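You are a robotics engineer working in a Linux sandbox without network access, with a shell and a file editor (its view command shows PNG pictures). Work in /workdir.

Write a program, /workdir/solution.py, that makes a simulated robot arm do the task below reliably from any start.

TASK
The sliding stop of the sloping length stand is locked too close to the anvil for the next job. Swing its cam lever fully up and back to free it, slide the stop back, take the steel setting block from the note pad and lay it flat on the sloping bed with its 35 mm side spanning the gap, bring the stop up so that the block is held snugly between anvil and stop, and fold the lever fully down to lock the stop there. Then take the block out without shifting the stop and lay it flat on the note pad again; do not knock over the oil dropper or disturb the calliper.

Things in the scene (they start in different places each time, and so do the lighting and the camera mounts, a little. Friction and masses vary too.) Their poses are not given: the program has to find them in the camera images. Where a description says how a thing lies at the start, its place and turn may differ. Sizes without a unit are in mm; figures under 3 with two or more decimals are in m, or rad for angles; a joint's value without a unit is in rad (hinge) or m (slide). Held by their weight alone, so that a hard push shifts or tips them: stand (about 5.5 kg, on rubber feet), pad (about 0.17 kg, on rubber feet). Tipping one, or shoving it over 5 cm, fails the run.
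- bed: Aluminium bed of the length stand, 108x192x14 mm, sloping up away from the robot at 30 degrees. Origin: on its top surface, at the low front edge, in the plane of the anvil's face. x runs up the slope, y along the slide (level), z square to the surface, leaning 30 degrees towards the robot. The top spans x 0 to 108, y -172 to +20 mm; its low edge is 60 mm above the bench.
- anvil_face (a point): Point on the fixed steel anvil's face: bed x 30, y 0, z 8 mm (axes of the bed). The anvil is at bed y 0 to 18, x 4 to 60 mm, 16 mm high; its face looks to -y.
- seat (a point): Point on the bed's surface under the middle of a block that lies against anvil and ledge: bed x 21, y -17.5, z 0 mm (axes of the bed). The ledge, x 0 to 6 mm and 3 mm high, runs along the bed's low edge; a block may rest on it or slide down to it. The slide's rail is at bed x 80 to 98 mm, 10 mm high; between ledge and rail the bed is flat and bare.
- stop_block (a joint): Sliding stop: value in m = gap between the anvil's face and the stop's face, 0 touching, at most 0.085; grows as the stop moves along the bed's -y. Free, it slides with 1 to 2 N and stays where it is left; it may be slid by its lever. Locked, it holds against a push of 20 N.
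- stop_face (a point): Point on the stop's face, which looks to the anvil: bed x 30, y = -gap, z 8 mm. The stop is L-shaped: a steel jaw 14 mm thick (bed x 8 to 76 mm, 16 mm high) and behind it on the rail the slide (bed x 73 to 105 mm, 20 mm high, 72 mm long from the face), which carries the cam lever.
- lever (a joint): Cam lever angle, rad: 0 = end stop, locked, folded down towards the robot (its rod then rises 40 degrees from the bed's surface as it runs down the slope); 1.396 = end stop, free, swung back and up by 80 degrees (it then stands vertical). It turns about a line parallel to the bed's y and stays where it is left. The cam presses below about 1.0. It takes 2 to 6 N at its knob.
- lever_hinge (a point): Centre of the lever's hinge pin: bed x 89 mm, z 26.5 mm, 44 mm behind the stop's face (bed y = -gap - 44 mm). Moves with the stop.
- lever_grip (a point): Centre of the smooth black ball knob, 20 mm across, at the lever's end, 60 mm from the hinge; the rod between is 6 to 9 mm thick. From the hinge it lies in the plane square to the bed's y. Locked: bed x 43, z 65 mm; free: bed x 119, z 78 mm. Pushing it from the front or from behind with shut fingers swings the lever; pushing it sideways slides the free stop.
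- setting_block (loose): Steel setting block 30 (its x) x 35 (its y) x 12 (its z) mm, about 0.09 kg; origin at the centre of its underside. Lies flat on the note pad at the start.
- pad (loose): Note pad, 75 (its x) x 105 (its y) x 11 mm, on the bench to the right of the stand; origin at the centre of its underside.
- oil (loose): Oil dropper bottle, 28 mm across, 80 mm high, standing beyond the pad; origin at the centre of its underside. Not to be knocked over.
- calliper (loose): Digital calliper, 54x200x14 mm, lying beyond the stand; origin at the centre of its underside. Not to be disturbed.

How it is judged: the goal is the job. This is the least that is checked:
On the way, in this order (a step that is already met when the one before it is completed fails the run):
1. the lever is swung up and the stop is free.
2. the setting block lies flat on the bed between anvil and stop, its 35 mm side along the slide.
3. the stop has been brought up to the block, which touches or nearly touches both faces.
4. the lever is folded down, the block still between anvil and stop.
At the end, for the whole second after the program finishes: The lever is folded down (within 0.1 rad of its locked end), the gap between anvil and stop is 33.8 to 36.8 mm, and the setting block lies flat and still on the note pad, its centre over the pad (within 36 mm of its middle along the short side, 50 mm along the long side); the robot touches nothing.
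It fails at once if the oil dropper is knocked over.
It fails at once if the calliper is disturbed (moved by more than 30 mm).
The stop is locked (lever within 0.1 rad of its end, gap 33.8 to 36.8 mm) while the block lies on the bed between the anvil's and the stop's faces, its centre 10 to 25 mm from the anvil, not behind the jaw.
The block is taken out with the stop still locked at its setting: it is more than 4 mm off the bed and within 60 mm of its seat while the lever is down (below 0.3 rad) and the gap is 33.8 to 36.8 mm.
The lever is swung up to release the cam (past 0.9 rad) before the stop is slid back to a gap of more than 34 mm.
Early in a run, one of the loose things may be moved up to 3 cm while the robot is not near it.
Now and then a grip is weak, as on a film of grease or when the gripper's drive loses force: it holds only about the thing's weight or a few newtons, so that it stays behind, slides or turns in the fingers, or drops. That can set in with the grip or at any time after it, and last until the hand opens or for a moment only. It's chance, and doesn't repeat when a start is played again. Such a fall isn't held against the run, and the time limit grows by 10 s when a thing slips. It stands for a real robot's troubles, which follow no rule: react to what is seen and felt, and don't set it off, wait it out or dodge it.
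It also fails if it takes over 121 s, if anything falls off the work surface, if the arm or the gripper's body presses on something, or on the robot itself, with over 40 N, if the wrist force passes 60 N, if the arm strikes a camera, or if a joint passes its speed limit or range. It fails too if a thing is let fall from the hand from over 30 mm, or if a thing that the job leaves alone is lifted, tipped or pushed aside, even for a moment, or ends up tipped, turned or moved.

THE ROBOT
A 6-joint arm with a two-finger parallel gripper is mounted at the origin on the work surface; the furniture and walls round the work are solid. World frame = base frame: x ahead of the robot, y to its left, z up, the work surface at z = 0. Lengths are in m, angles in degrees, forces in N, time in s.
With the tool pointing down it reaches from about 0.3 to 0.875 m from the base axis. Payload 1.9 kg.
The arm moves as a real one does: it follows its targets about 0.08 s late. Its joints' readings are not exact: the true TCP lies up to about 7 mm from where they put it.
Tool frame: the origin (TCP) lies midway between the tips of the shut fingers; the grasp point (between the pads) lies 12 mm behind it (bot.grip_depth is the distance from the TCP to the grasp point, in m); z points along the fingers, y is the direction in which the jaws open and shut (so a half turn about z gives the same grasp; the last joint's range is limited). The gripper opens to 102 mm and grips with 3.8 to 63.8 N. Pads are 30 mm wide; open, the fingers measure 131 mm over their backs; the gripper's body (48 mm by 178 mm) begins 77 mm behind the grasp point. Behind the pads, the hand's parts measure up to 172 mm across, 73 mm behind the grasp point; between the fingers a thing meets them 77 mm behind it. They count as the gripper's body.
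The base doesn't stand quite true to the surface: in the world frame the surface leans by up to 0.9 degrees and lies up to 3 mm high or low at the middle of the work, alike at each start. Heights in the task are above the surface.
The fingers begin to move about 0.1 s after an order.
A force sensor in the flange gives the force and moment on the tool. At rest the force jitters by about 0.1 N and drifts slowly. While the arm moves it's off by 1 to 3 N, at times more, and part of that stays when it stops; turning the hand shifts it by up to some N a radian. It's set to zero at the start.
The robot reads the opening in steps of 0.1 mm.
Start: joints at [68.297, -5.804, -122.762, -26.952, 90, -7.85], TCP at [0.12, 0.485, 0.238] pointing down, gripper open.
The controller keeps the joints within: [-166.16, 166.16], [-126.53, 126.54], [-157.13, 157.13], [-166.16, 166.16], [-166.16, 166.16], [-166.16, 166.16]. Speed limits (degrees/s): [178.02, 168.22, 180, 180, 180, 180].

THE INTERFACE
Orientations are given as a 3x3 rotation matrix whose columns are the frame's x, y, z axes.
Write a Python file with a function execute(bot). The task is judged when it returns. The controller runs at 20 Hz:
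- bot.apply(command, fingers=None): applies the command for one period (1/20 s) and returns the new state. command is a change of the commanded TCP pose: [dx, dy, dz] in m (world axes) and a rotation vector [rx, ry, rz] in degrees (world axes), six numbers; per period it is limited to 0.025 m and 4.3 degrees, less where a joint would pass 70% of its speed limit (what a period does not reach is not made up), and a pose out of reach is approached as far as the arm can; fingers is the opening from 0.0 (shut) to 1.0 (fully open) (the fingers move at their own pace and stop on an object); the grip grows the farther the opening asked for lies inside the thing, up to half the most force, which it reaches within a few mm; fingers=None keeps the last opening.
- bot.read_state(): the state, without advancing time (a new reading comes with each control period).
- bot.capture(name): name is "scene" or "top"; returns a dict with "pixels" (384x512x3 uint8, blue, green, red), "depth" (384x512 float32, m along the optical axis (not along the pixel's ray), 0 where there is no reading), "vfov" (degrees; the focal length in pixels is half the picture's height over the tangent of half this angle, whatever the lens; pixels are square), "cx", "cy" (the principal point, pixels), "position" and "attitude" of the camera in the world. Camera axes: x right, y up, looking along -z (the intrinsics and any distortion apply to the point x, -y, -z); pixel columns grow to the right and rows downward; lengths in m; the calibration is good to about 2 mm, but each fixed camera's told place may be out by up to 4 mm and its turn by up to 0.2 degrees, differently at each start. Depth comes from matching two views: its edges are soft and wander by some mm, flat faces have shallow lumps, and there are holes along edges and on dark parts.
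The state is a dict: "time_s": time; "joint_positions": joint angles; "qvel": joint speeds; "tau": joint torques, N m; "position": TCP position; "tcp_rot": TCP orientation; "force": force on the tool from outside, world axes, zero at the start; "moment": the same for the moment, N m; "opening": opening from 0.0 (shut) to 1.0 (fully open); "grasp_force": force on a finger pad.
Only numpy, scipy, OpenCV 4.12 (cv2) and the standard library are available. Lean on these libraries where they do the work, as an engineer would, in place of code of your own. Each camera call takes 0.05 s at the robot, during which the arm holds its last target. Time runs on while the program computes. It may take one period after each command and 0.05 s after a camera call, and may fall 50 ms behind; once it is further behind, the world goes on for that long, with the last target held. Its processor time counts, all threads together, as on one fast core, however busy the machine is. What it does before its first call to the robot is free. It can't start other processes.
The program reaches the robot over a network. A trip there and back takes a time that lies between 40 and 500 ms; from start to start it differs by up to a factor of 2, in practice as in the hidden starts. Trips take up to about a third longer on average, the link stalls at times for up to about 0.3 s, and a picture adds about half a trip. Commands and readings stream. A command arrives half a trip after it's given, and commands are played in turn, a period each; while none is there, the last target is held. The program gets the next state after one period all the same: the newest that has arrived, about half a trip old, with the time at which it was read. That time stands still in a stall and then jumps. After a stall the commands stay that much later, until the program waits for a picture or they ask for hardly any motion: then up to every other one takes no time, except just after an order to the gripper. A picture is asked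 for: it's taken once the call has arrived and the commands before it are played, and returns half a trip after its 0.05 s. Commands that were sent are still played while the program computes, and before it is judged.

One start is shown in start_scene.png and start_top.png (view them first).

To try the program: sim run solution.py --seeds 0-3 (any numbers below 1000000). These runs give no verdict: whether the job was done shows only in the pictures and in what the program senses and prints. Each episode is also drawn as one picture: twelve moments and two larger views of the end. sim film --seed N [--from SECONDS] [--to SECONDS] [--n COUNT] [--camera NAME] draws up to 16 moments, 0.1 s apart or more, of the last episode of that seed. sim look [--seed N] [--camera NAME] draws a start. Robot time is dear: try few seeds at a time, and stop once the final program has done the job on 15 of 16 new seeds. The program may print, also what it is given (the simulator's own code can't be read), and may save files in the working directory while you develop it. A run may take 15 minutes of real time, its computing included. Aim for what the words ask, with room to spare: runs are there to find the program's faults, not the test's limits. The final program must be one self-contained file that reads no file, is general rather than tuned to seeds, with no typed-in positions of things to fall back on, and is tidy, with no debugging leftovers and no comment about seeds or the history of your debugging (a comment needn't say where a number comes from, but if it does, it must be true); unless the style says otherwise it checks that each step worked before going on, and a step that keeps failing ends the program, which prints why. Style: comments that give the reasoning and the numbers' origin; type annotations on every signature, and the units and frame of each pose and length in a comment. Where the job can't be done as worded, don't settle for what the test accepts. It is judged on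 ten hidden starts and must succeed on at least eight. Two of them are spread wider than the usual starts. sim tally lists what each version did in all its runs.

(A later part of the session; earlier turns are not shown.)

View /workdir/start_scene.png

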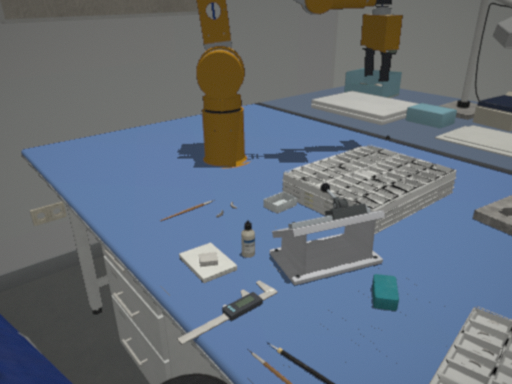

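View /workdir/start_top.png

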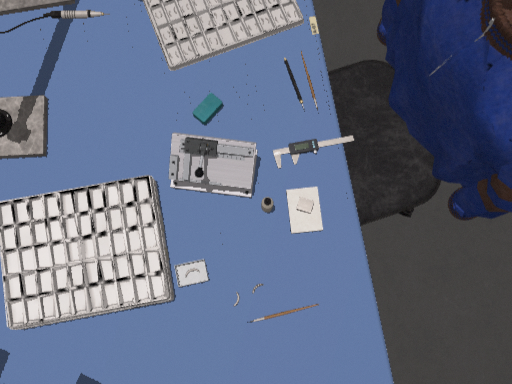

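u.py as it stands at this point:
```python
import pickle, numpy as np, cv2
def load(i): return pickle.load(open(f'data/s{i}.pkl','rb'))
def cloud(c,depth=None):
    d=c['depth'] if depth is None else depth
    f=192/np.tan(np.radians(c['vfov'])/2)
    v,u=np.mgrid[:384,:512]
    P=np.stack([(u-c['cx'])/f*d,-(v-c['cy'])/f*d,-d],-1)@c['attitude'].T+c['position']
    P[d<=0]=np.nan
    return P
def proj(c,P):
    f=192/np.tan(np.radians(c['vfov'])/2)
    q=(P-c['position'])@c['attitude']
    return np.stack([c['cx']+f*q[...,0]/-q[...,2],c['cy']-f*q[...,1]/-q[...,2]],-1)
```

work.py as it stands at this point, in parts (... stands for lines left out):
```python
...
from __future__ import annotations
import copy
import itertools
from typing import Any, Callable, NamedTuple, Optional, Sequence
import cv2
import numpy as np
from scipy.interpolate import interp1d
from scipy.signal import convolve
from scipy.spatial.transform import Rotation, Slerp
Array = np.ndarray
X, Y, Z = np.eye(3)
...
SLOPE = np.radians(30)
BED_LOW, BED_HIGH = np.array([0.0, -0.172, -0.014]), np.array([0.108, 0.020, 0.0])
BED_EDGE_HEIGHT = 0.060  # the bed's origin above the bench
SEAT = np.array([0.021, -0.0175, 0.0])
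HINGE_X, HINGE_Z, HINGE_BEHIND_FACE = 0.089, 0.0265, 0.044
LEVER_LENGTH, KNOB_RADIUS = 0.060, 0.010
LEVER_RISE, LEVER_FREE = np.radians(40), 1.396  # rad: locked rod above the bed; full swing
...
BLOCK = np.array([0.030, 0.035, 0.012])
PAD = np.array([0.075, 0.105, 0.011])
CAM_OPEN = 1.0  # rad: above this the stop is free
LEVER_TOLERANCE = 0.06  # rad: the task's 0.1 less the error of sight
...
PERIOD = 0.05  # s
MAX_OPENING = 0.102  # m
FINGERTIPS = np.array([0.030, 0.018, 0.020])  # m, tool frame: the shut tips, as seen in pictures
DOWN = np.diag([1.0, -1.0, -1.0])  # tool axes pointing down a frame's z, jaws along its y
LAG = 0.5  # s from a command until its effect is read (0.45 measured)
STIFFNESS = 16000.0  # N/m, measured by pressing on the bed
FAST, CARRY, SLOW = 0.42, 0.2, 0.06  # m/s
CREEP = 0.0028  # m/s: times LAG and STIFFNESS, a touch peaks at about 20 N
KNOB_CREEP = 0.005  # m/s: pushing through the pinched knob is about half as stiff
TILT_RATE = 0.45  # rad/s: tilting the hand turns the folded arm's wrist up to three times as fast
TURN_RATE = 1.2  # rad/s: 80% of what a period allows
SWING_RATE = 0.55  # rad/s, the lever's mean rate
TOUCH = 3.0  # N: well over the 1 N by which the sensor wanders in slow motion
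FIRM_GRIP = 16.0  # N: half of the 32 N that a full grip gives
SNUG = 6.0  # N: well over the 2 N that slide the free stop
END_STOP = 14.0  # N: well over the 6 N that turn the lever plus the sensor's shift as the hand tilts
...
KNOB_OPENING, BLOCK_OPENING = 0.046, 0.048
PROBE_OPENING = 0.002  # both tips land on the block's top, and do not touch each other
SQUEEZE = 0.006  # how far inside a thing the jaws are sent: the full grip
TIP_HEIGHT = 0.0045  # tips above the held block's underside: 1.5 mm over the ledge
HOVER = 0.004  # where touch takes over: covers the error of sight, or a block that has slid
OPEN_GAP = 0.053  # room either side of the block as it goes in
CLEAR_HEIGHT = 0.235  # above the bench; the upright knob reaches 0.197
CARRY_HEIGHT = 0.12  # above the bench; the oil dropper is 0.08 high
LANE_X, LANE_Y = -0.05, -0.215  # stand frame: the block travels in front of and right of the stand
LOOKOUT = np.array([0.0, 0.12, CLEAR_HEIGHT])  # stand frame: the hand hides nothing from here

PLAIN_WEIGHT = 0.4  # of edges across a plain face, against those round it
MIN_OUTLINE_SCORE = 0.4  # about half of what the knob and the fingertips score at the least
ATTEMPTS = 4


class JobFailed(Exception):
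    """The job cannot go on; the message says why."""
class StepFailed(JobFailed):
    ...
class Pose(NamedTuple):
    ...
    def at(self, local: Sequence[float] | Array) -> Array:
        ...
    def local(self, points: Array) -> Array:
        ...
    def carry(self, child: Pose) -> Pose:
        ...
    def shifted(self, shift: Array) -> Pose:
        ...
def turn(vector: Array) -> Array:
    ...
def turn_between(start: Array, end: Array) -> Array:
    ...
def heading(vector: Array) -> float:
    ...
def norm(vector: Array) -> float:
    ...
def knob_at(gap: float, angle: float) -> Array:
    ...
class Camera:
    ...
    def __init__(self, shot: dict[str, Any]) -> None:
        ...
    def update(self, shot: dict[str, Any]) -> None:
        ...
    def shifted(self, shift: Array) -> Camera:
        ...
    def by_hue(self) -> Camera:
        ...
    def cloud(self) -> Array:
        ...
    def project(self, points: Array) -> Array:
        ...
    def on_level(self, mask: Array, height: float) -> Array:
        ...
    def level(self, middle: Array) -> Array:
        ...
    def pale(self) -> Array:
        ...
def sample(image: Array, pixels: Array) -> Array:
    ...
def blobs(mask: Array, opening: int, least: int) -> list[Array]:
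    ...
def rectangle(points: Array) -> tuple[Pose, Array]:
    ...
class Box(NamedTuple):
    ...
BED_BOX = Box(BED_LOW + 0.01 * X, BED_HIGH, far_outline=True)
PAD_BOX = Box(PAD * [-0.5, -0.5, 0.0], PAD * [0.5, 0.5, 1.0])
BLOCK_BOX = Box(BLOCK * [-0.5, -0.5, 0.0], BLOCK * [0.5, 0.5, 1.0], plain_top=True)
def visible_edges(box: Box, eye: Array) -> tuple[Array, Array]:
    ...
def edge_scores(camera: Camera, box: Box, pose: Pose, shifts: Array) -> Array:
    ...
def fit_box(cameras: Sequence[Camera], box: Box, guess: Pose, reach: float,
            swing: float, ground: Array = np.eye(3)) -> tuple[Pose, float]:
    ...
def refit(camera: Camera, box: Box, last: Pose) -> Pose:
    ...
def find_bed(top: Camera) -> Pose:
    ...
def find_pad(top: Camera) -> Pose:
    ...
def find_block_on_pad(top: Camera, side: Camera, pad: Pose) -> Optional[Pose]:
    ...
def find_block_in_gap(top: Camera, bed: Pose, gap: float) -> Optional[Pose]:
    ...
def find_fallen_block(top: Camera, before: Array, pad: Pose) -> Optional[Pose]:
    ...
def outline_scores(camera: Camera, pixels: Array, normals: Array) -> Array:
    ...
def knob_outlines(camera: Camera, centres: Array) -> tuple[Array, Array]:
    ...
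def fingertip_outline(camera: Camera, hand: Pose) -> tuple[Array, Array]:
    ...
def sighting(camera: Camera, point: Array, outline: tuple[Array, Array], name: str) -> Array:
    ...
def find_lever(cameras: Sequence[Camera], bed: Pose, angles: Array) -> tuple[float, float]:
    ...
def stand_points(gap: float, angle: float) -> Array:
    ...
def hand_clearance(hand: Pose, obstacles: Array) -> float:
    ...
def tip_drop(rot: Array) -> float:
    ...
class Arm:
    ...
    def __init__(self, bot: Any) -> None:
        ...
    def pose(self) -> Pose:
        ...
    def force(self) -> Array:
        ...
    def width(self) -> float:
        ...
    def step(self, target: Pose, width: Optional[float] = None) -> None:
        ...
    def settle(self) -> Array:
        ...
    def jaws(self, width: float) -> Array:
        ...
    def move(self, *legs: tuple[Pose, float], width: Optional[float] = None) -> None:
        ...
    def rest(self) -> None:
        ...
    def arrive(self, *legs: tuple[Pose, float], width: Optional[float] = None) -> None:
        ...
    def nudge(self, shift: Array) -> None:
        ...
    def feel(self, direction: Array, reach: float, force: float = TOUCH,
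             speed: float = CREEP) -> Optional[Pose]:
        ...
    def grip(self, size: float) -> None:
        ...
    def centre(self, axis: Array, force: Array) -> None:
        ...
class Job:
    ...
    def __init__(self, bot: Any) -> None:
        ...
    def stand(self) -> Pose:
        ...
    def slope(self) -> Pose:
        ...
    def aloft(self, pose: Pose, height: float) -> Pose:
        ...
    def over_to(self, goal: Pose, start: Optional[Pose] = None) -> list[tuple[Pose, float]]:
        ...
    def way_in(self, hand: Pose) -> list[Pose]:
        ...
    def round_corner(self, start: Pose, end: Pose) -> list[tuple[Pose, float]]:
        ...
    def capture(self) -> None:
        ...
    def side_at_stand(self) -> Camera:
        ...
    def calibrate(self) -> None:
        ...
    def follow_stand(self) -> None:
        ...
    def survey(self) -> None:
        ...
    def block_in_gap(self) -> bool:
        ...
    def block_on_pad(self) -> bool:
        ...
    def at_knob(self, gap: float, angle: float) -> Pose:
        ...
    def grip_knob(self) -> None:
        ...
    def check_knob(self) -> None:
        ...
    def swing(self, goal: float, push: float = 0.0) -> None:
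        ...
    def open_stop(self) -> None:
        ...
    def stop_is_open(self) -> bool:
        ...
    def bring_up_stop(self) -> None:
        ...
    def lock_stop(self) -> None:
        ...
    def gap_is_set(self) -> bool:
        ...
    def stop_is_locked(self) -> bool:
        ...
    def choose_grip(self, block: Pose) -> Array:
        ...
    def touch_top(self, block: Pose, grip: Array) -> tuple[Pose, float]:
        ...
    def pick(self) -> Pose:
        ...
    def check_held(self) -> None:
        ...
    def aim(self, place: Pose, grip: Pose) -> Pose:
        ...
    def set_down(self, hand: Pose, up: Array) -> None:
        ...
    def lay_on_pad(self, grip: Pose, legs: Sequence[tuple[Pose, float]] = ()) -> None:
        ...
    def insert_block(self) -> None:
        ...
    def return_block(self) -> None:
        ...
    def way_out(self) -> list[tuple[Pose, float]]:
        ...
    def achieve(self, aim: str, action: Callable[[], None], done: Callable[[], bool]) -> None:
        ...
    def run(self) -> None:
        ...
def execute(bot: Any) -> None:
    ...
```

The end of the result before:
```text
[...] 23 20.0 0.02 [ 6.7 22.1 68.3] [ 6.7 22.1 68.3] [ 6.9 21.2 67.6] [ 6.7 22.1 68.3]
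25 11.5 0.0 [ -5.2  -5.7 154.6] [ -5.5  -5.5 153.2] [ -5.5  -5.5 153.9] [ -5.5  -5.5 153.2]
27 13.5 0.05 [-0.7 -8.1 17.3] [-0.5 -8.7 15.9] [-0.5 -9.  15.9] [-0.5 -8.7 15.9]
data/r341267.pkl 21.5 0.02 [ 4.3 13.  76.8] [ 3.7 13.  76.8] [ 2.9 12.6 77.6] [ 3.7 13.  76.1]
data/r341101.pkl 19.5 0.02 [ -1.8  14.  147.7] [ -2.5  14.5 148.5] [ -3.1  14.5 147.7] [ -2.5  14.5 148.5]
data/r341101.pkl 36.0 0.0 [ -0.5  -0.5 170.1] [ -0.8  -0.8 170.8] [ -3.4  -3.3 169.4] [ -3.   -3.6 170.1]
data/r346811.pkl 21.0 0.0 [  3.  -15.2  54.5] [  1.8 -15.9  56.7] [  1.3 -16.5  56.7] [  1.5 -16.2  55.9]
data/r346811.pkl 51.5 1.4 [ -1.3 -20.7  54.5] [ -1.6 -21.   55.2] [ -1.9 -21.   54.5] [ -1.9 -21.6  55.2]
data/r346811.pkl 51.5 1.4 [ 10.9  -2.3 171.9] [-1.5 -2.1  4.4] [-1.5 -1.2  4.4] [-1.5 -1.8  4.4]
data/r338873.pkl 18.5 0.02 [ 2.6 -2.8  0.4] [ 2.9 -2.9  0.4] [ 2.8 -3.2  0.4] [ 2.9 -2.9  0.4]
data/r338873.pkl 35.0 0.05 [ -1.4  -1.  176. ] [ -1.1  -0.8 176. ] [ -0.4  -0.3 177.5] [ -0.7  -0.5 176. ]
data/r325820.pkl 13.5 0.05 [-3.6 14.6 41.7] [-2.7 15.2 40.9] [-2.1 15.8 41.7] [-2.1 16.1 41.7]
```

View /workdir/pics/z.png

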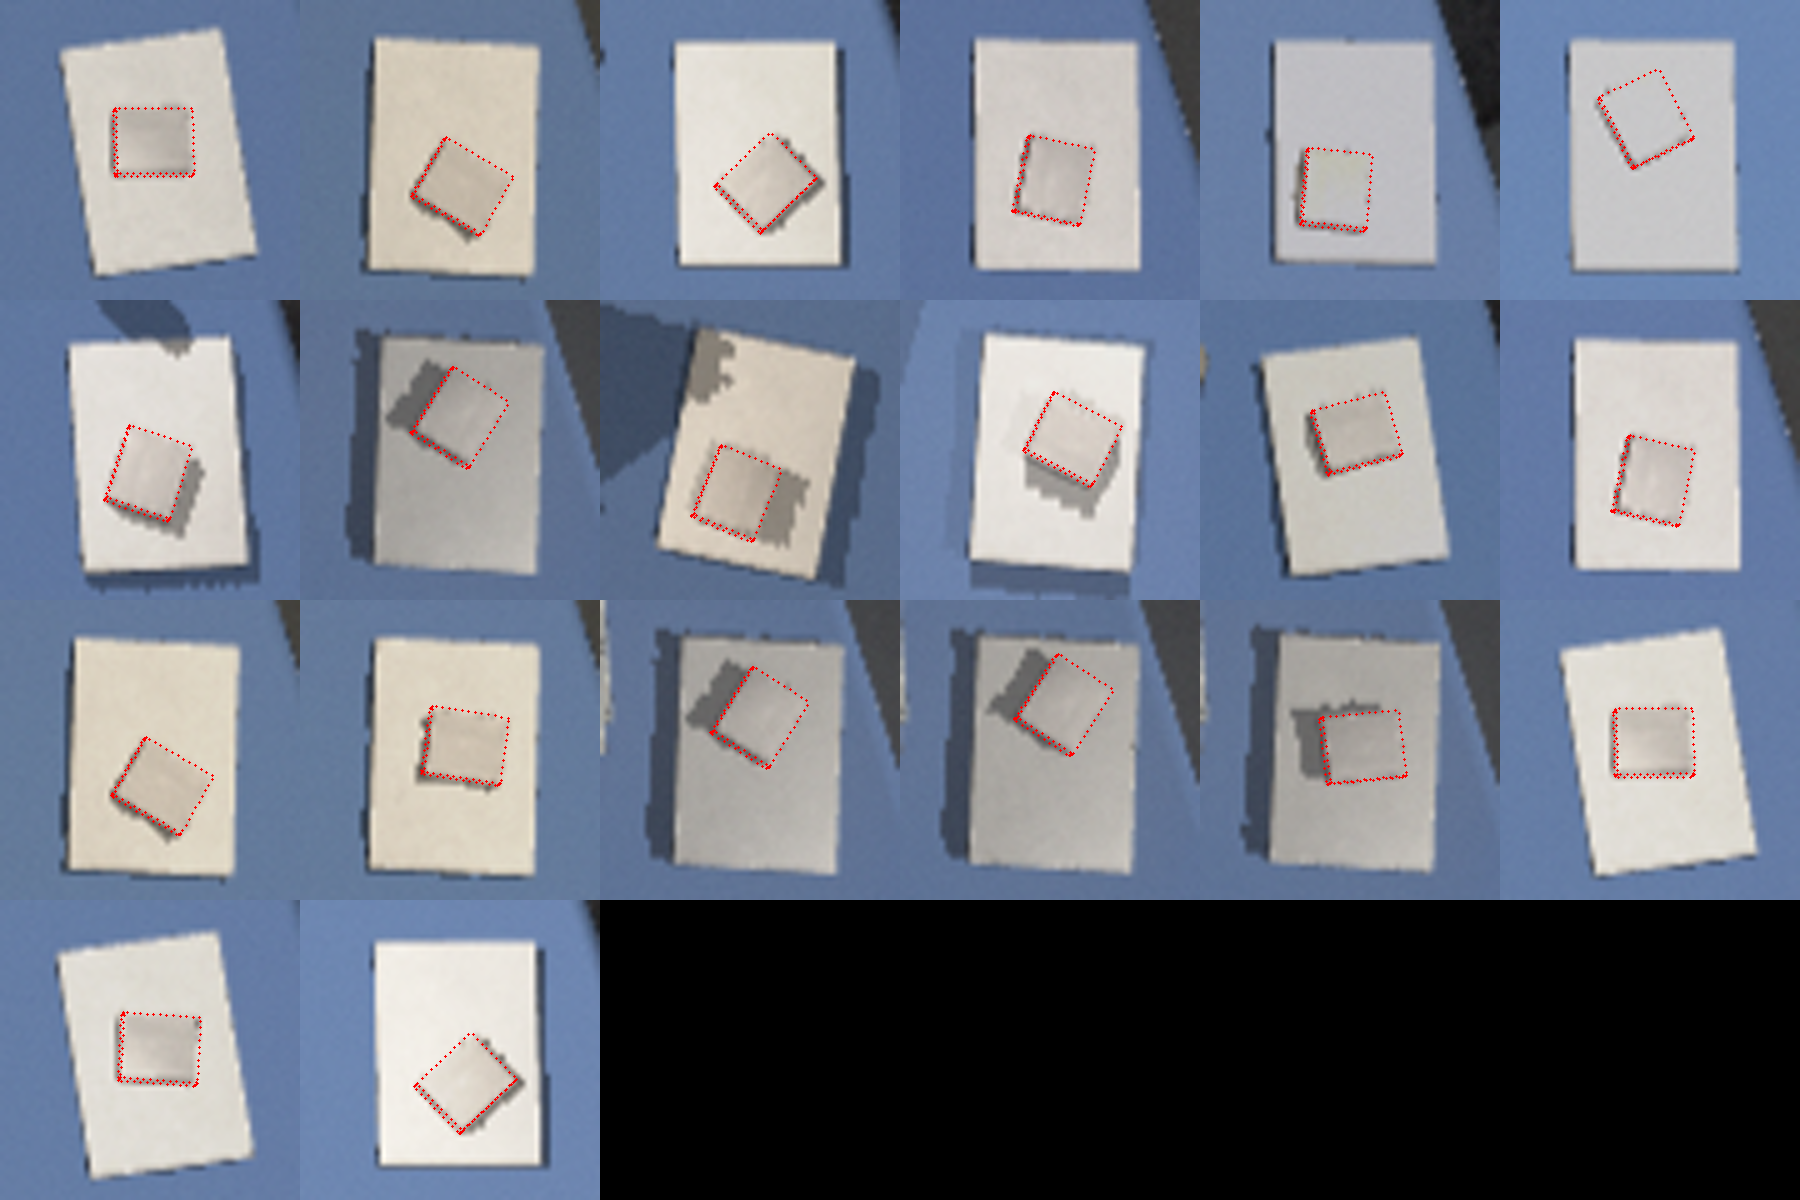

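```bash
cd /workdir; sed -i 's/^PLAIN_WEIGHT = 0.4/PLAIN_WEIGHT = 0.3/' work.py; python3 -c "
from u import *
for i in range(6):
    d=load(i);print(i,[[int((np.abs(d[n][k]['pixels'].astype(int)-d[n][k-1]['pixels']).max(2)>30).sum()) for k in (1,2,3)] for n in d])
"; cat work.py devtail.py > dev.py; sim run dev.py --seeds 2-7 > o.txt; grep -v -E "DBG (sight|rise|stand moved 0.000|stand moved 0.0$|ingap|knob)|drawn" o.txt | sed -E 's/([0-9]\.[0-9]{4})[0-9]+/\1/g'
```

```text
0 [[0, 0, 0], [0, 0, 0]]
1 [[0, 0, 0], [0, 0, 0]]
2 [[0, 0, 0], [0, 0, 0]]
3 [[0, 0, 0], [0, 0, 0]]
4 [[0, 0, 0], [0, 0, 0]]
5 [[0, 0, 0], [0, 0, 0]]
seed 2: ran (118.43 s, 1.45 s of it while the program computed)
  peaks (forces smoothed over 0.04 s; joint_speed as a share of its limit): {'wrist_N': 23.98, 'joint_speed': 0.44}
  printed:
    DBG bed [0.5216 0.0151 0.06  ] -18.8376 pad [ 0.5035 -0.3051  0.    ]
    DBG lever [0.0135 0.    ] 1.6344
    DBG calib [0.0039 0.0011 0.0051] [0.0007]
    DBG stand moved 0.015
    DBG lever [0.013  0.0249] 1.3357
    8.3 s: done: tie the cameras to the arm
    DBG swing [ 0.0007 -0.0005  0.0001] [-0.3232 -0.0685  5.3998] -2.9785 0.0185
    DBG end stop after 0.0063 -10.9196
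    DBG lever [0.053 1.396] 1.0111
    21.1 s: done: free the stop and slide it back
    DBG clearance 0.0412
    DBG top [-0.      0.      0.0138]
    DBG grip 0.0297 31.8759 [ 0.5527 -0.457   0.3777]
    DBG land 0.0005
    DBG lever [0.053 1.396] 1.0180
    42.2 s: done: lay the block in the gap
    DBG snug -0.0019
    DBG swing [-0.0002 -0.0009  0.0005] [-0.8946 -2.4493 11.2595] -8.0502 0.0185
    DBG end stop after 0.0047 -11.5461
    DBG y error 0.0015 -1.1027
    DBG lever [0.033 0.   ] 1.4123
    58.2 s: not yet: lock the stop against the block: the cameras do not show it done
    DBG swing [ 0.0007 -0.0006 -0.0002] [-1.2213 -1.3884  4.1491] -3.1314 0.0185
    DBG end stop after 0.0040 -14.6996
    DBG trouble the stop did not meet the block
    DBG lever [0.033 1.396] 1.1648
    76.7 s: not yet: lock the stop against the block: the stop did not meet the block
    DBG snug -0.0003
    DBG swing [-0.0001 -0.0008  0.0009] [ 4.2903 -0.0279 -4.7981] 0.9178 0.0185
    DBG end stop after 0.0040 -15.7389
    DBG y error -0.0002 1.3395
    DBG lever [0.0335 0.0249] 1.4208
    95.3 s: done: lock the stop against the block
    DBG top [0.0009 0.     0.013 ]
    DBG grip 0.0297 31.8970 [-0.5489 -0.1574 -2.0634]
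    DBG land 0.0012
    DBG lever [0.0335 0.0249] 1.4066
    115.9 s: done: lay the block on the pad
    data/r325820.pkl q3min -140.0 q6 -8.0 103.0
seed 3: ran (89.16 s, 1.21 s of it while the program computed)
  peaks (forces smoothed over 0.04 s; joint_speed as a share of its limit): {'wrist_N': 21.27, 'joint_speed': 0.51}
  printed:
    DBG bed [ 0.4647 -0.0395  0.06  ] -15.8709 pad [ 0.4259 -0.3507  0.    ]
    DBG lever [0.022 0.   ] 1.4095
    DBG calib [ 0.0021 -0.0026  0.0046] [0.0004]
    DBG stand moved 0.021
    DBG lever [0.022 0.   ] 1.1752
    8.0 s: done: tie the cameras to the arm
    DBG residual [-0.0002 -0.0007  0.001 ] [ -21.057     9.7999 -141.7536  -71.2656   90.1682   -5.2726]
    DBG swing [0.0006 0.0001 0.0001] [-1.4767 -1.3786  3.1754] -2.8659 0.0185
    DBG end stop after 0.0059 -13.7432
    DBG lever [0.0505 1.396 ] 0.8195
    24.1 s: done: free the stop and slide it back
    DBG clearance 0.0441
    DBG top [-0.0004  0.0001  0.0125]
    DBG grip 0.0297 31.8944 [ 0.5292  0.3414 -0.6976]
    DBG residual [-0.0005 -0.     -0.0012] [ -15.7882   41.4386 -146.0315 -127.3879   89.2431  -90.3312]
    DBG residual [ 0.0005 -0.0001  0.0016] [ -15.8388   41.8105 -146.0238 -127.4551   89.302   -90.3647]
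    DBG land 0.0010
    DBG lever [0.0505 1.396 ] 0.8236
    46.3 s: done: lay the block in the gap
    DBG snug -0.0006
    DBG swing [ 0.     -0.001   0.0008] [3.5082 1.1634 2.9043] -4.4798 0.0185
    DBG end stop after 0.0039 -11.1354
    DBG y error 0.0003 3.3609
    DBG lever [0.035  0.0249] 1.1509
    64.4 s: done: lock the stop against the block
    DBG residual [-0.0007  0.0003 -0.0014] [ -14.7269   44.8132 -145.511  -130.2701   88.7594   90.6148]
    DBG residual [ 0.0007 -0.0003  0.0015] [ -14.6881   45.1356 -145.5486 -130.2852   88.726    90.6104]
    DBG top [0.0009 0.     0.0135]
    DBG grip 0.0297 31.8978 [-2.7227 -0.8799  0.3128]
    DBG land 0.0001
    DBG lever [0.035  0.0249] 1.1612
    86.8 s: done: lay the block on the pad
    data/r341267.pkl q3min -146.0 q6 -90.0 91.0
seed 4: ran (85.33 s, 1.2 s of it while the program computed)
  peaks (forces smoothed over 0.04 s; joint_speed as a share of its limit): {'wrist_N': 23.35, 'joint_speed': 0.47}
  printed:
    DBG bed [0.4858 0.023  0.06  ] -15.6987 pad [ 0.4602 -0.2657  0.    ]
    DBG lever [0.0225 0.    ] 1.6008
    DBG calib [-0.0008  0.0009  0.0035] [0.0008]
    DBG stand moved 0.0183
    DBG lever [0.023 0.   ] 1.2448
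    8.1 s: done: tie the cameras to the arm
    DBG residual [-0.     -0.0006  0.0013] [ -13.2824   11.077  -139.4807  -70.0233   88.9742    2.4008]
    DBG swing [ 0.0008 -0.0004 -0.0001] [ 1.4503 -0.7453  5.6195] -1.5522 0.0185
    DBG end stop after 0.0062 -11.1335
    DBG lever [0.053 1.396] 0.9155
    21.7 s: done: free the stop and slide it back
    DBG clearance 0.0238
    DBG top [-0.0002  0.0003  0.0115]
    DBG grip 0.0297 31.8082 [ 0.3721  0.2579 -1.6557]
    DBG land -0.0010
    DBG lever [0.053 1.396] 0.9190
    44.8 s: done: lay the block in the gap
    DBG snug -0.0012
    DBG swing [-0.0003 -0.0009  0.0008] [ 2.4949 -0.8709 -2.864 ] 0.5902 0.0185
    DBG end stop after 0.0065 -13.4165
    DBG y error 0.0004 1.2751
    DBG lever [0.0345 0.    ] 1.2180
    61.0 s: done: lock the stop against the block
    DBG top [ 0.0009 -0.0002  0.0115]
    DBG grip 0.0297 31.8983 [-0.2575 -0.3181  0.436 ]
    DBG land -0.0012
    DBG lever [0.034 0.   ] 1.2132
    82.8 s: done: lay the block on the pad
    data/r342862.pkl q3min -144.0 q6 -82.0 99.0
seed 5: ran (83.83 s, 1.15 s of it while the program computed)
  peaks (forces smoothed over 0.04 s; joint_speed as a share of its limit): {'wrist_N': 28.98, 'joint_speed': 0.54}
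  printed:
    DBG bed [ 0.4912 -0.0205  0.06  ] -19.1963 pad [ 0.5331 -0.321   0.    ]
    DBG lever [0.0105 0.    ] 1.5447
    DBG calib [0.0023 0.0003 0.0047] [0.0016]
    DBG stand moved 0.0261
    DBG lever [0.01   0.0249] 1.2440
    8.3 s: done: tie the cameras to the arm
    DBG residual [-0.0002 -0.0008  0.0011] [ -15.4733    5.3857 -145.6542  -69.7715   88.7286    3.3487]
    DBG swing [ 0.0006 -0.0004 -0.0002] [ 1.626  -0.896   0.9703] 0.9234 0.0185
    DBG end stop after 0.0065 -6.8573
    DBG lever [0.0525 1.396 ] 0.9323
    22.2 s: done: free the stop and slide it back
    DBG clearance 0.0162
    DBG top [-0.0004  0.0001  0.0123]
    DBG grip 0.0297 31.8374 [ 0.5813 -0.093   0.0252]
    DBG land 0.0013
    DBG lever [0.0525 1.396 ] 0.9281
    44.1 s: done: lay the block in the gap
    DBG snug -0.0007
    DBG swing [-0.0002 -0.0009  0.0011] [ 5.0861 -1.6278 -0.3076] -3.0336 0.0185
    DBG end stop after 0.0050 -16.0869
    DBG y error 0.0002 1.9345
    DBG lever [0.035  0.0499] 1.2519
    59.8 s: done: lock the stop against the block
    DBG top [ 0.0009 -0.      0.0138]
    DBG grip 0.0297 31.8959 [-1.0953 -0.2768 -2.6975]
    DBG land -0.0005
    DBG lever [0.0345 0.0249] 1.2456
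    81.3 s: done: lay the block on the pad
    data/r316874.pkl q3min -150.0 q6 -83.0 99.0
seed 6: ran (84.81 s, 1.15 s of it while the program computed)
  peaks (forces smoothed over 0.04 s; joint_speed as a share of its limit): {'wrist_N': 31.21, 'joint_speed': 0.43}
  printed:
    DBG bed [ 0.5341 -0.024   0.06  ] -11.4779 pad [ 0.4539 -0.3563  0.    ]
    DBG lever [0.0205 0.    ] 1.0384
    DBG calib [ 0.0035 -0.0004  0.0042] [0.0004]
    DBG stand moved 0.0237
    DBG lever [0.0205 0.0249] 0.8676
    8.1 s: done: tie the cameras to the arm
    DBG swing [ 0.0006 -0.0003 -0.0001] [-3.0627 -0.6749  0.9139] -3.1095 0.0185
    DBG end stop after 0.0055 -14.7802
    DBG lever [0.051 1.396] 0.7592
    20.9 s: done: free the stop and slide it back
    DBG clearance 0.0582
    DBG top [0.     0.     0.0125]
    DBG grip 0.0297 31.8931 [-1.1728  0.0751 -0.7603]
    DBG land 0.0002
    DBG lever [0.051 1.396] 0.7585
    42.2 s: done: lay the block in the gap
    DBG snug -0.0012
    DBG swing [-0.0001 -0.0011  0.0009] [7.7149 0.2857 1.3671] -6.0063 0.0185
    DBG end stop after 0.0049 -15.4056
    DBG y error 0.0006 4.2307
    DBG lever [0.0345 0.0249] 0.8492
    60.9 s: done: lock the stop against the block
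    DBG top [0.0009 0.0001 0.0113]
    DBG grip 0.0297 31.8967 [-1.7195  0.9649  0.2785]
    DBG land -0.0001
    DBG lever [0.0345 0.0249] 0.8468
    82.4 s: done: lay the block on the pad
    data/r325535.pkl q3min -135.0 q6 -17.0 90.0
seed 7: ran (86.28 s, 1.11 s of it while the program computed)
  peaks (forces smoothed over 0.04 s; joint_speed as a share of its limit): {'wrist_N': 22.06, 'joint_speed': 0.53}
  printed:
    DBG bed [ 0.4782 -0.0176  0.06  ] 1.3667 pad [ 0.4869 -0.344   0.    ]
    DBG lever [0.0225 0.    ] 1.4444
    DBG calib [0.0025 0.0015 0.0031] [0.0003]
    DBG stand moved 0.0145
    DBG lever [0.023  0.0499] 1.1399
    8.7 s: done: tie the cameras to the arm
    DBG swing [0.0005 0.0005 0.0001] [ 0.2111 -0.1783  4.4491] -2.0407 0.0185
    DBG end stop after 0.0059 -5.8258
    DBG lever [0.051 1.396] 0.8341
    21.8 s: done: free the stop and slide it back
    DBG clearance 0.0513
    DBG top [0.    0.    0.012]
    DBG grip 0.0297 31.8915 [ 0.0311 -0.2049 -0.1016]
    DBG land -0.0005
    DBG lever [0.051 1.396] 0.8504
    44.8 s: done: lay the block in the gap
    DBG snug -0.0013
    DBG swing [-0.0002 -0.0009  0.0011] [ 1.8821 -0.4827  8.957 ] -8.0712 0.0185
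    DBG end stop after 0.0051 -11.4625
    DBG y error 0.0013 -2.5552
    DBG lever [0.035  0.0249] 1.1898
    61.6 s: done: lock the stop against the block
    DBG top [0.0009 0.     0.0126]
    DBG grip 0.0297 31.9014 [-1.4745 -0.1122  0.4747]
    DBG land -0.0007
    DBG lever [0.035 0.   ] 1.1862
    83.6 s: done: lay the block on the pad
    data/r342895.pkl q3min -150.0 q6 -108.0 75.0
6 run
```

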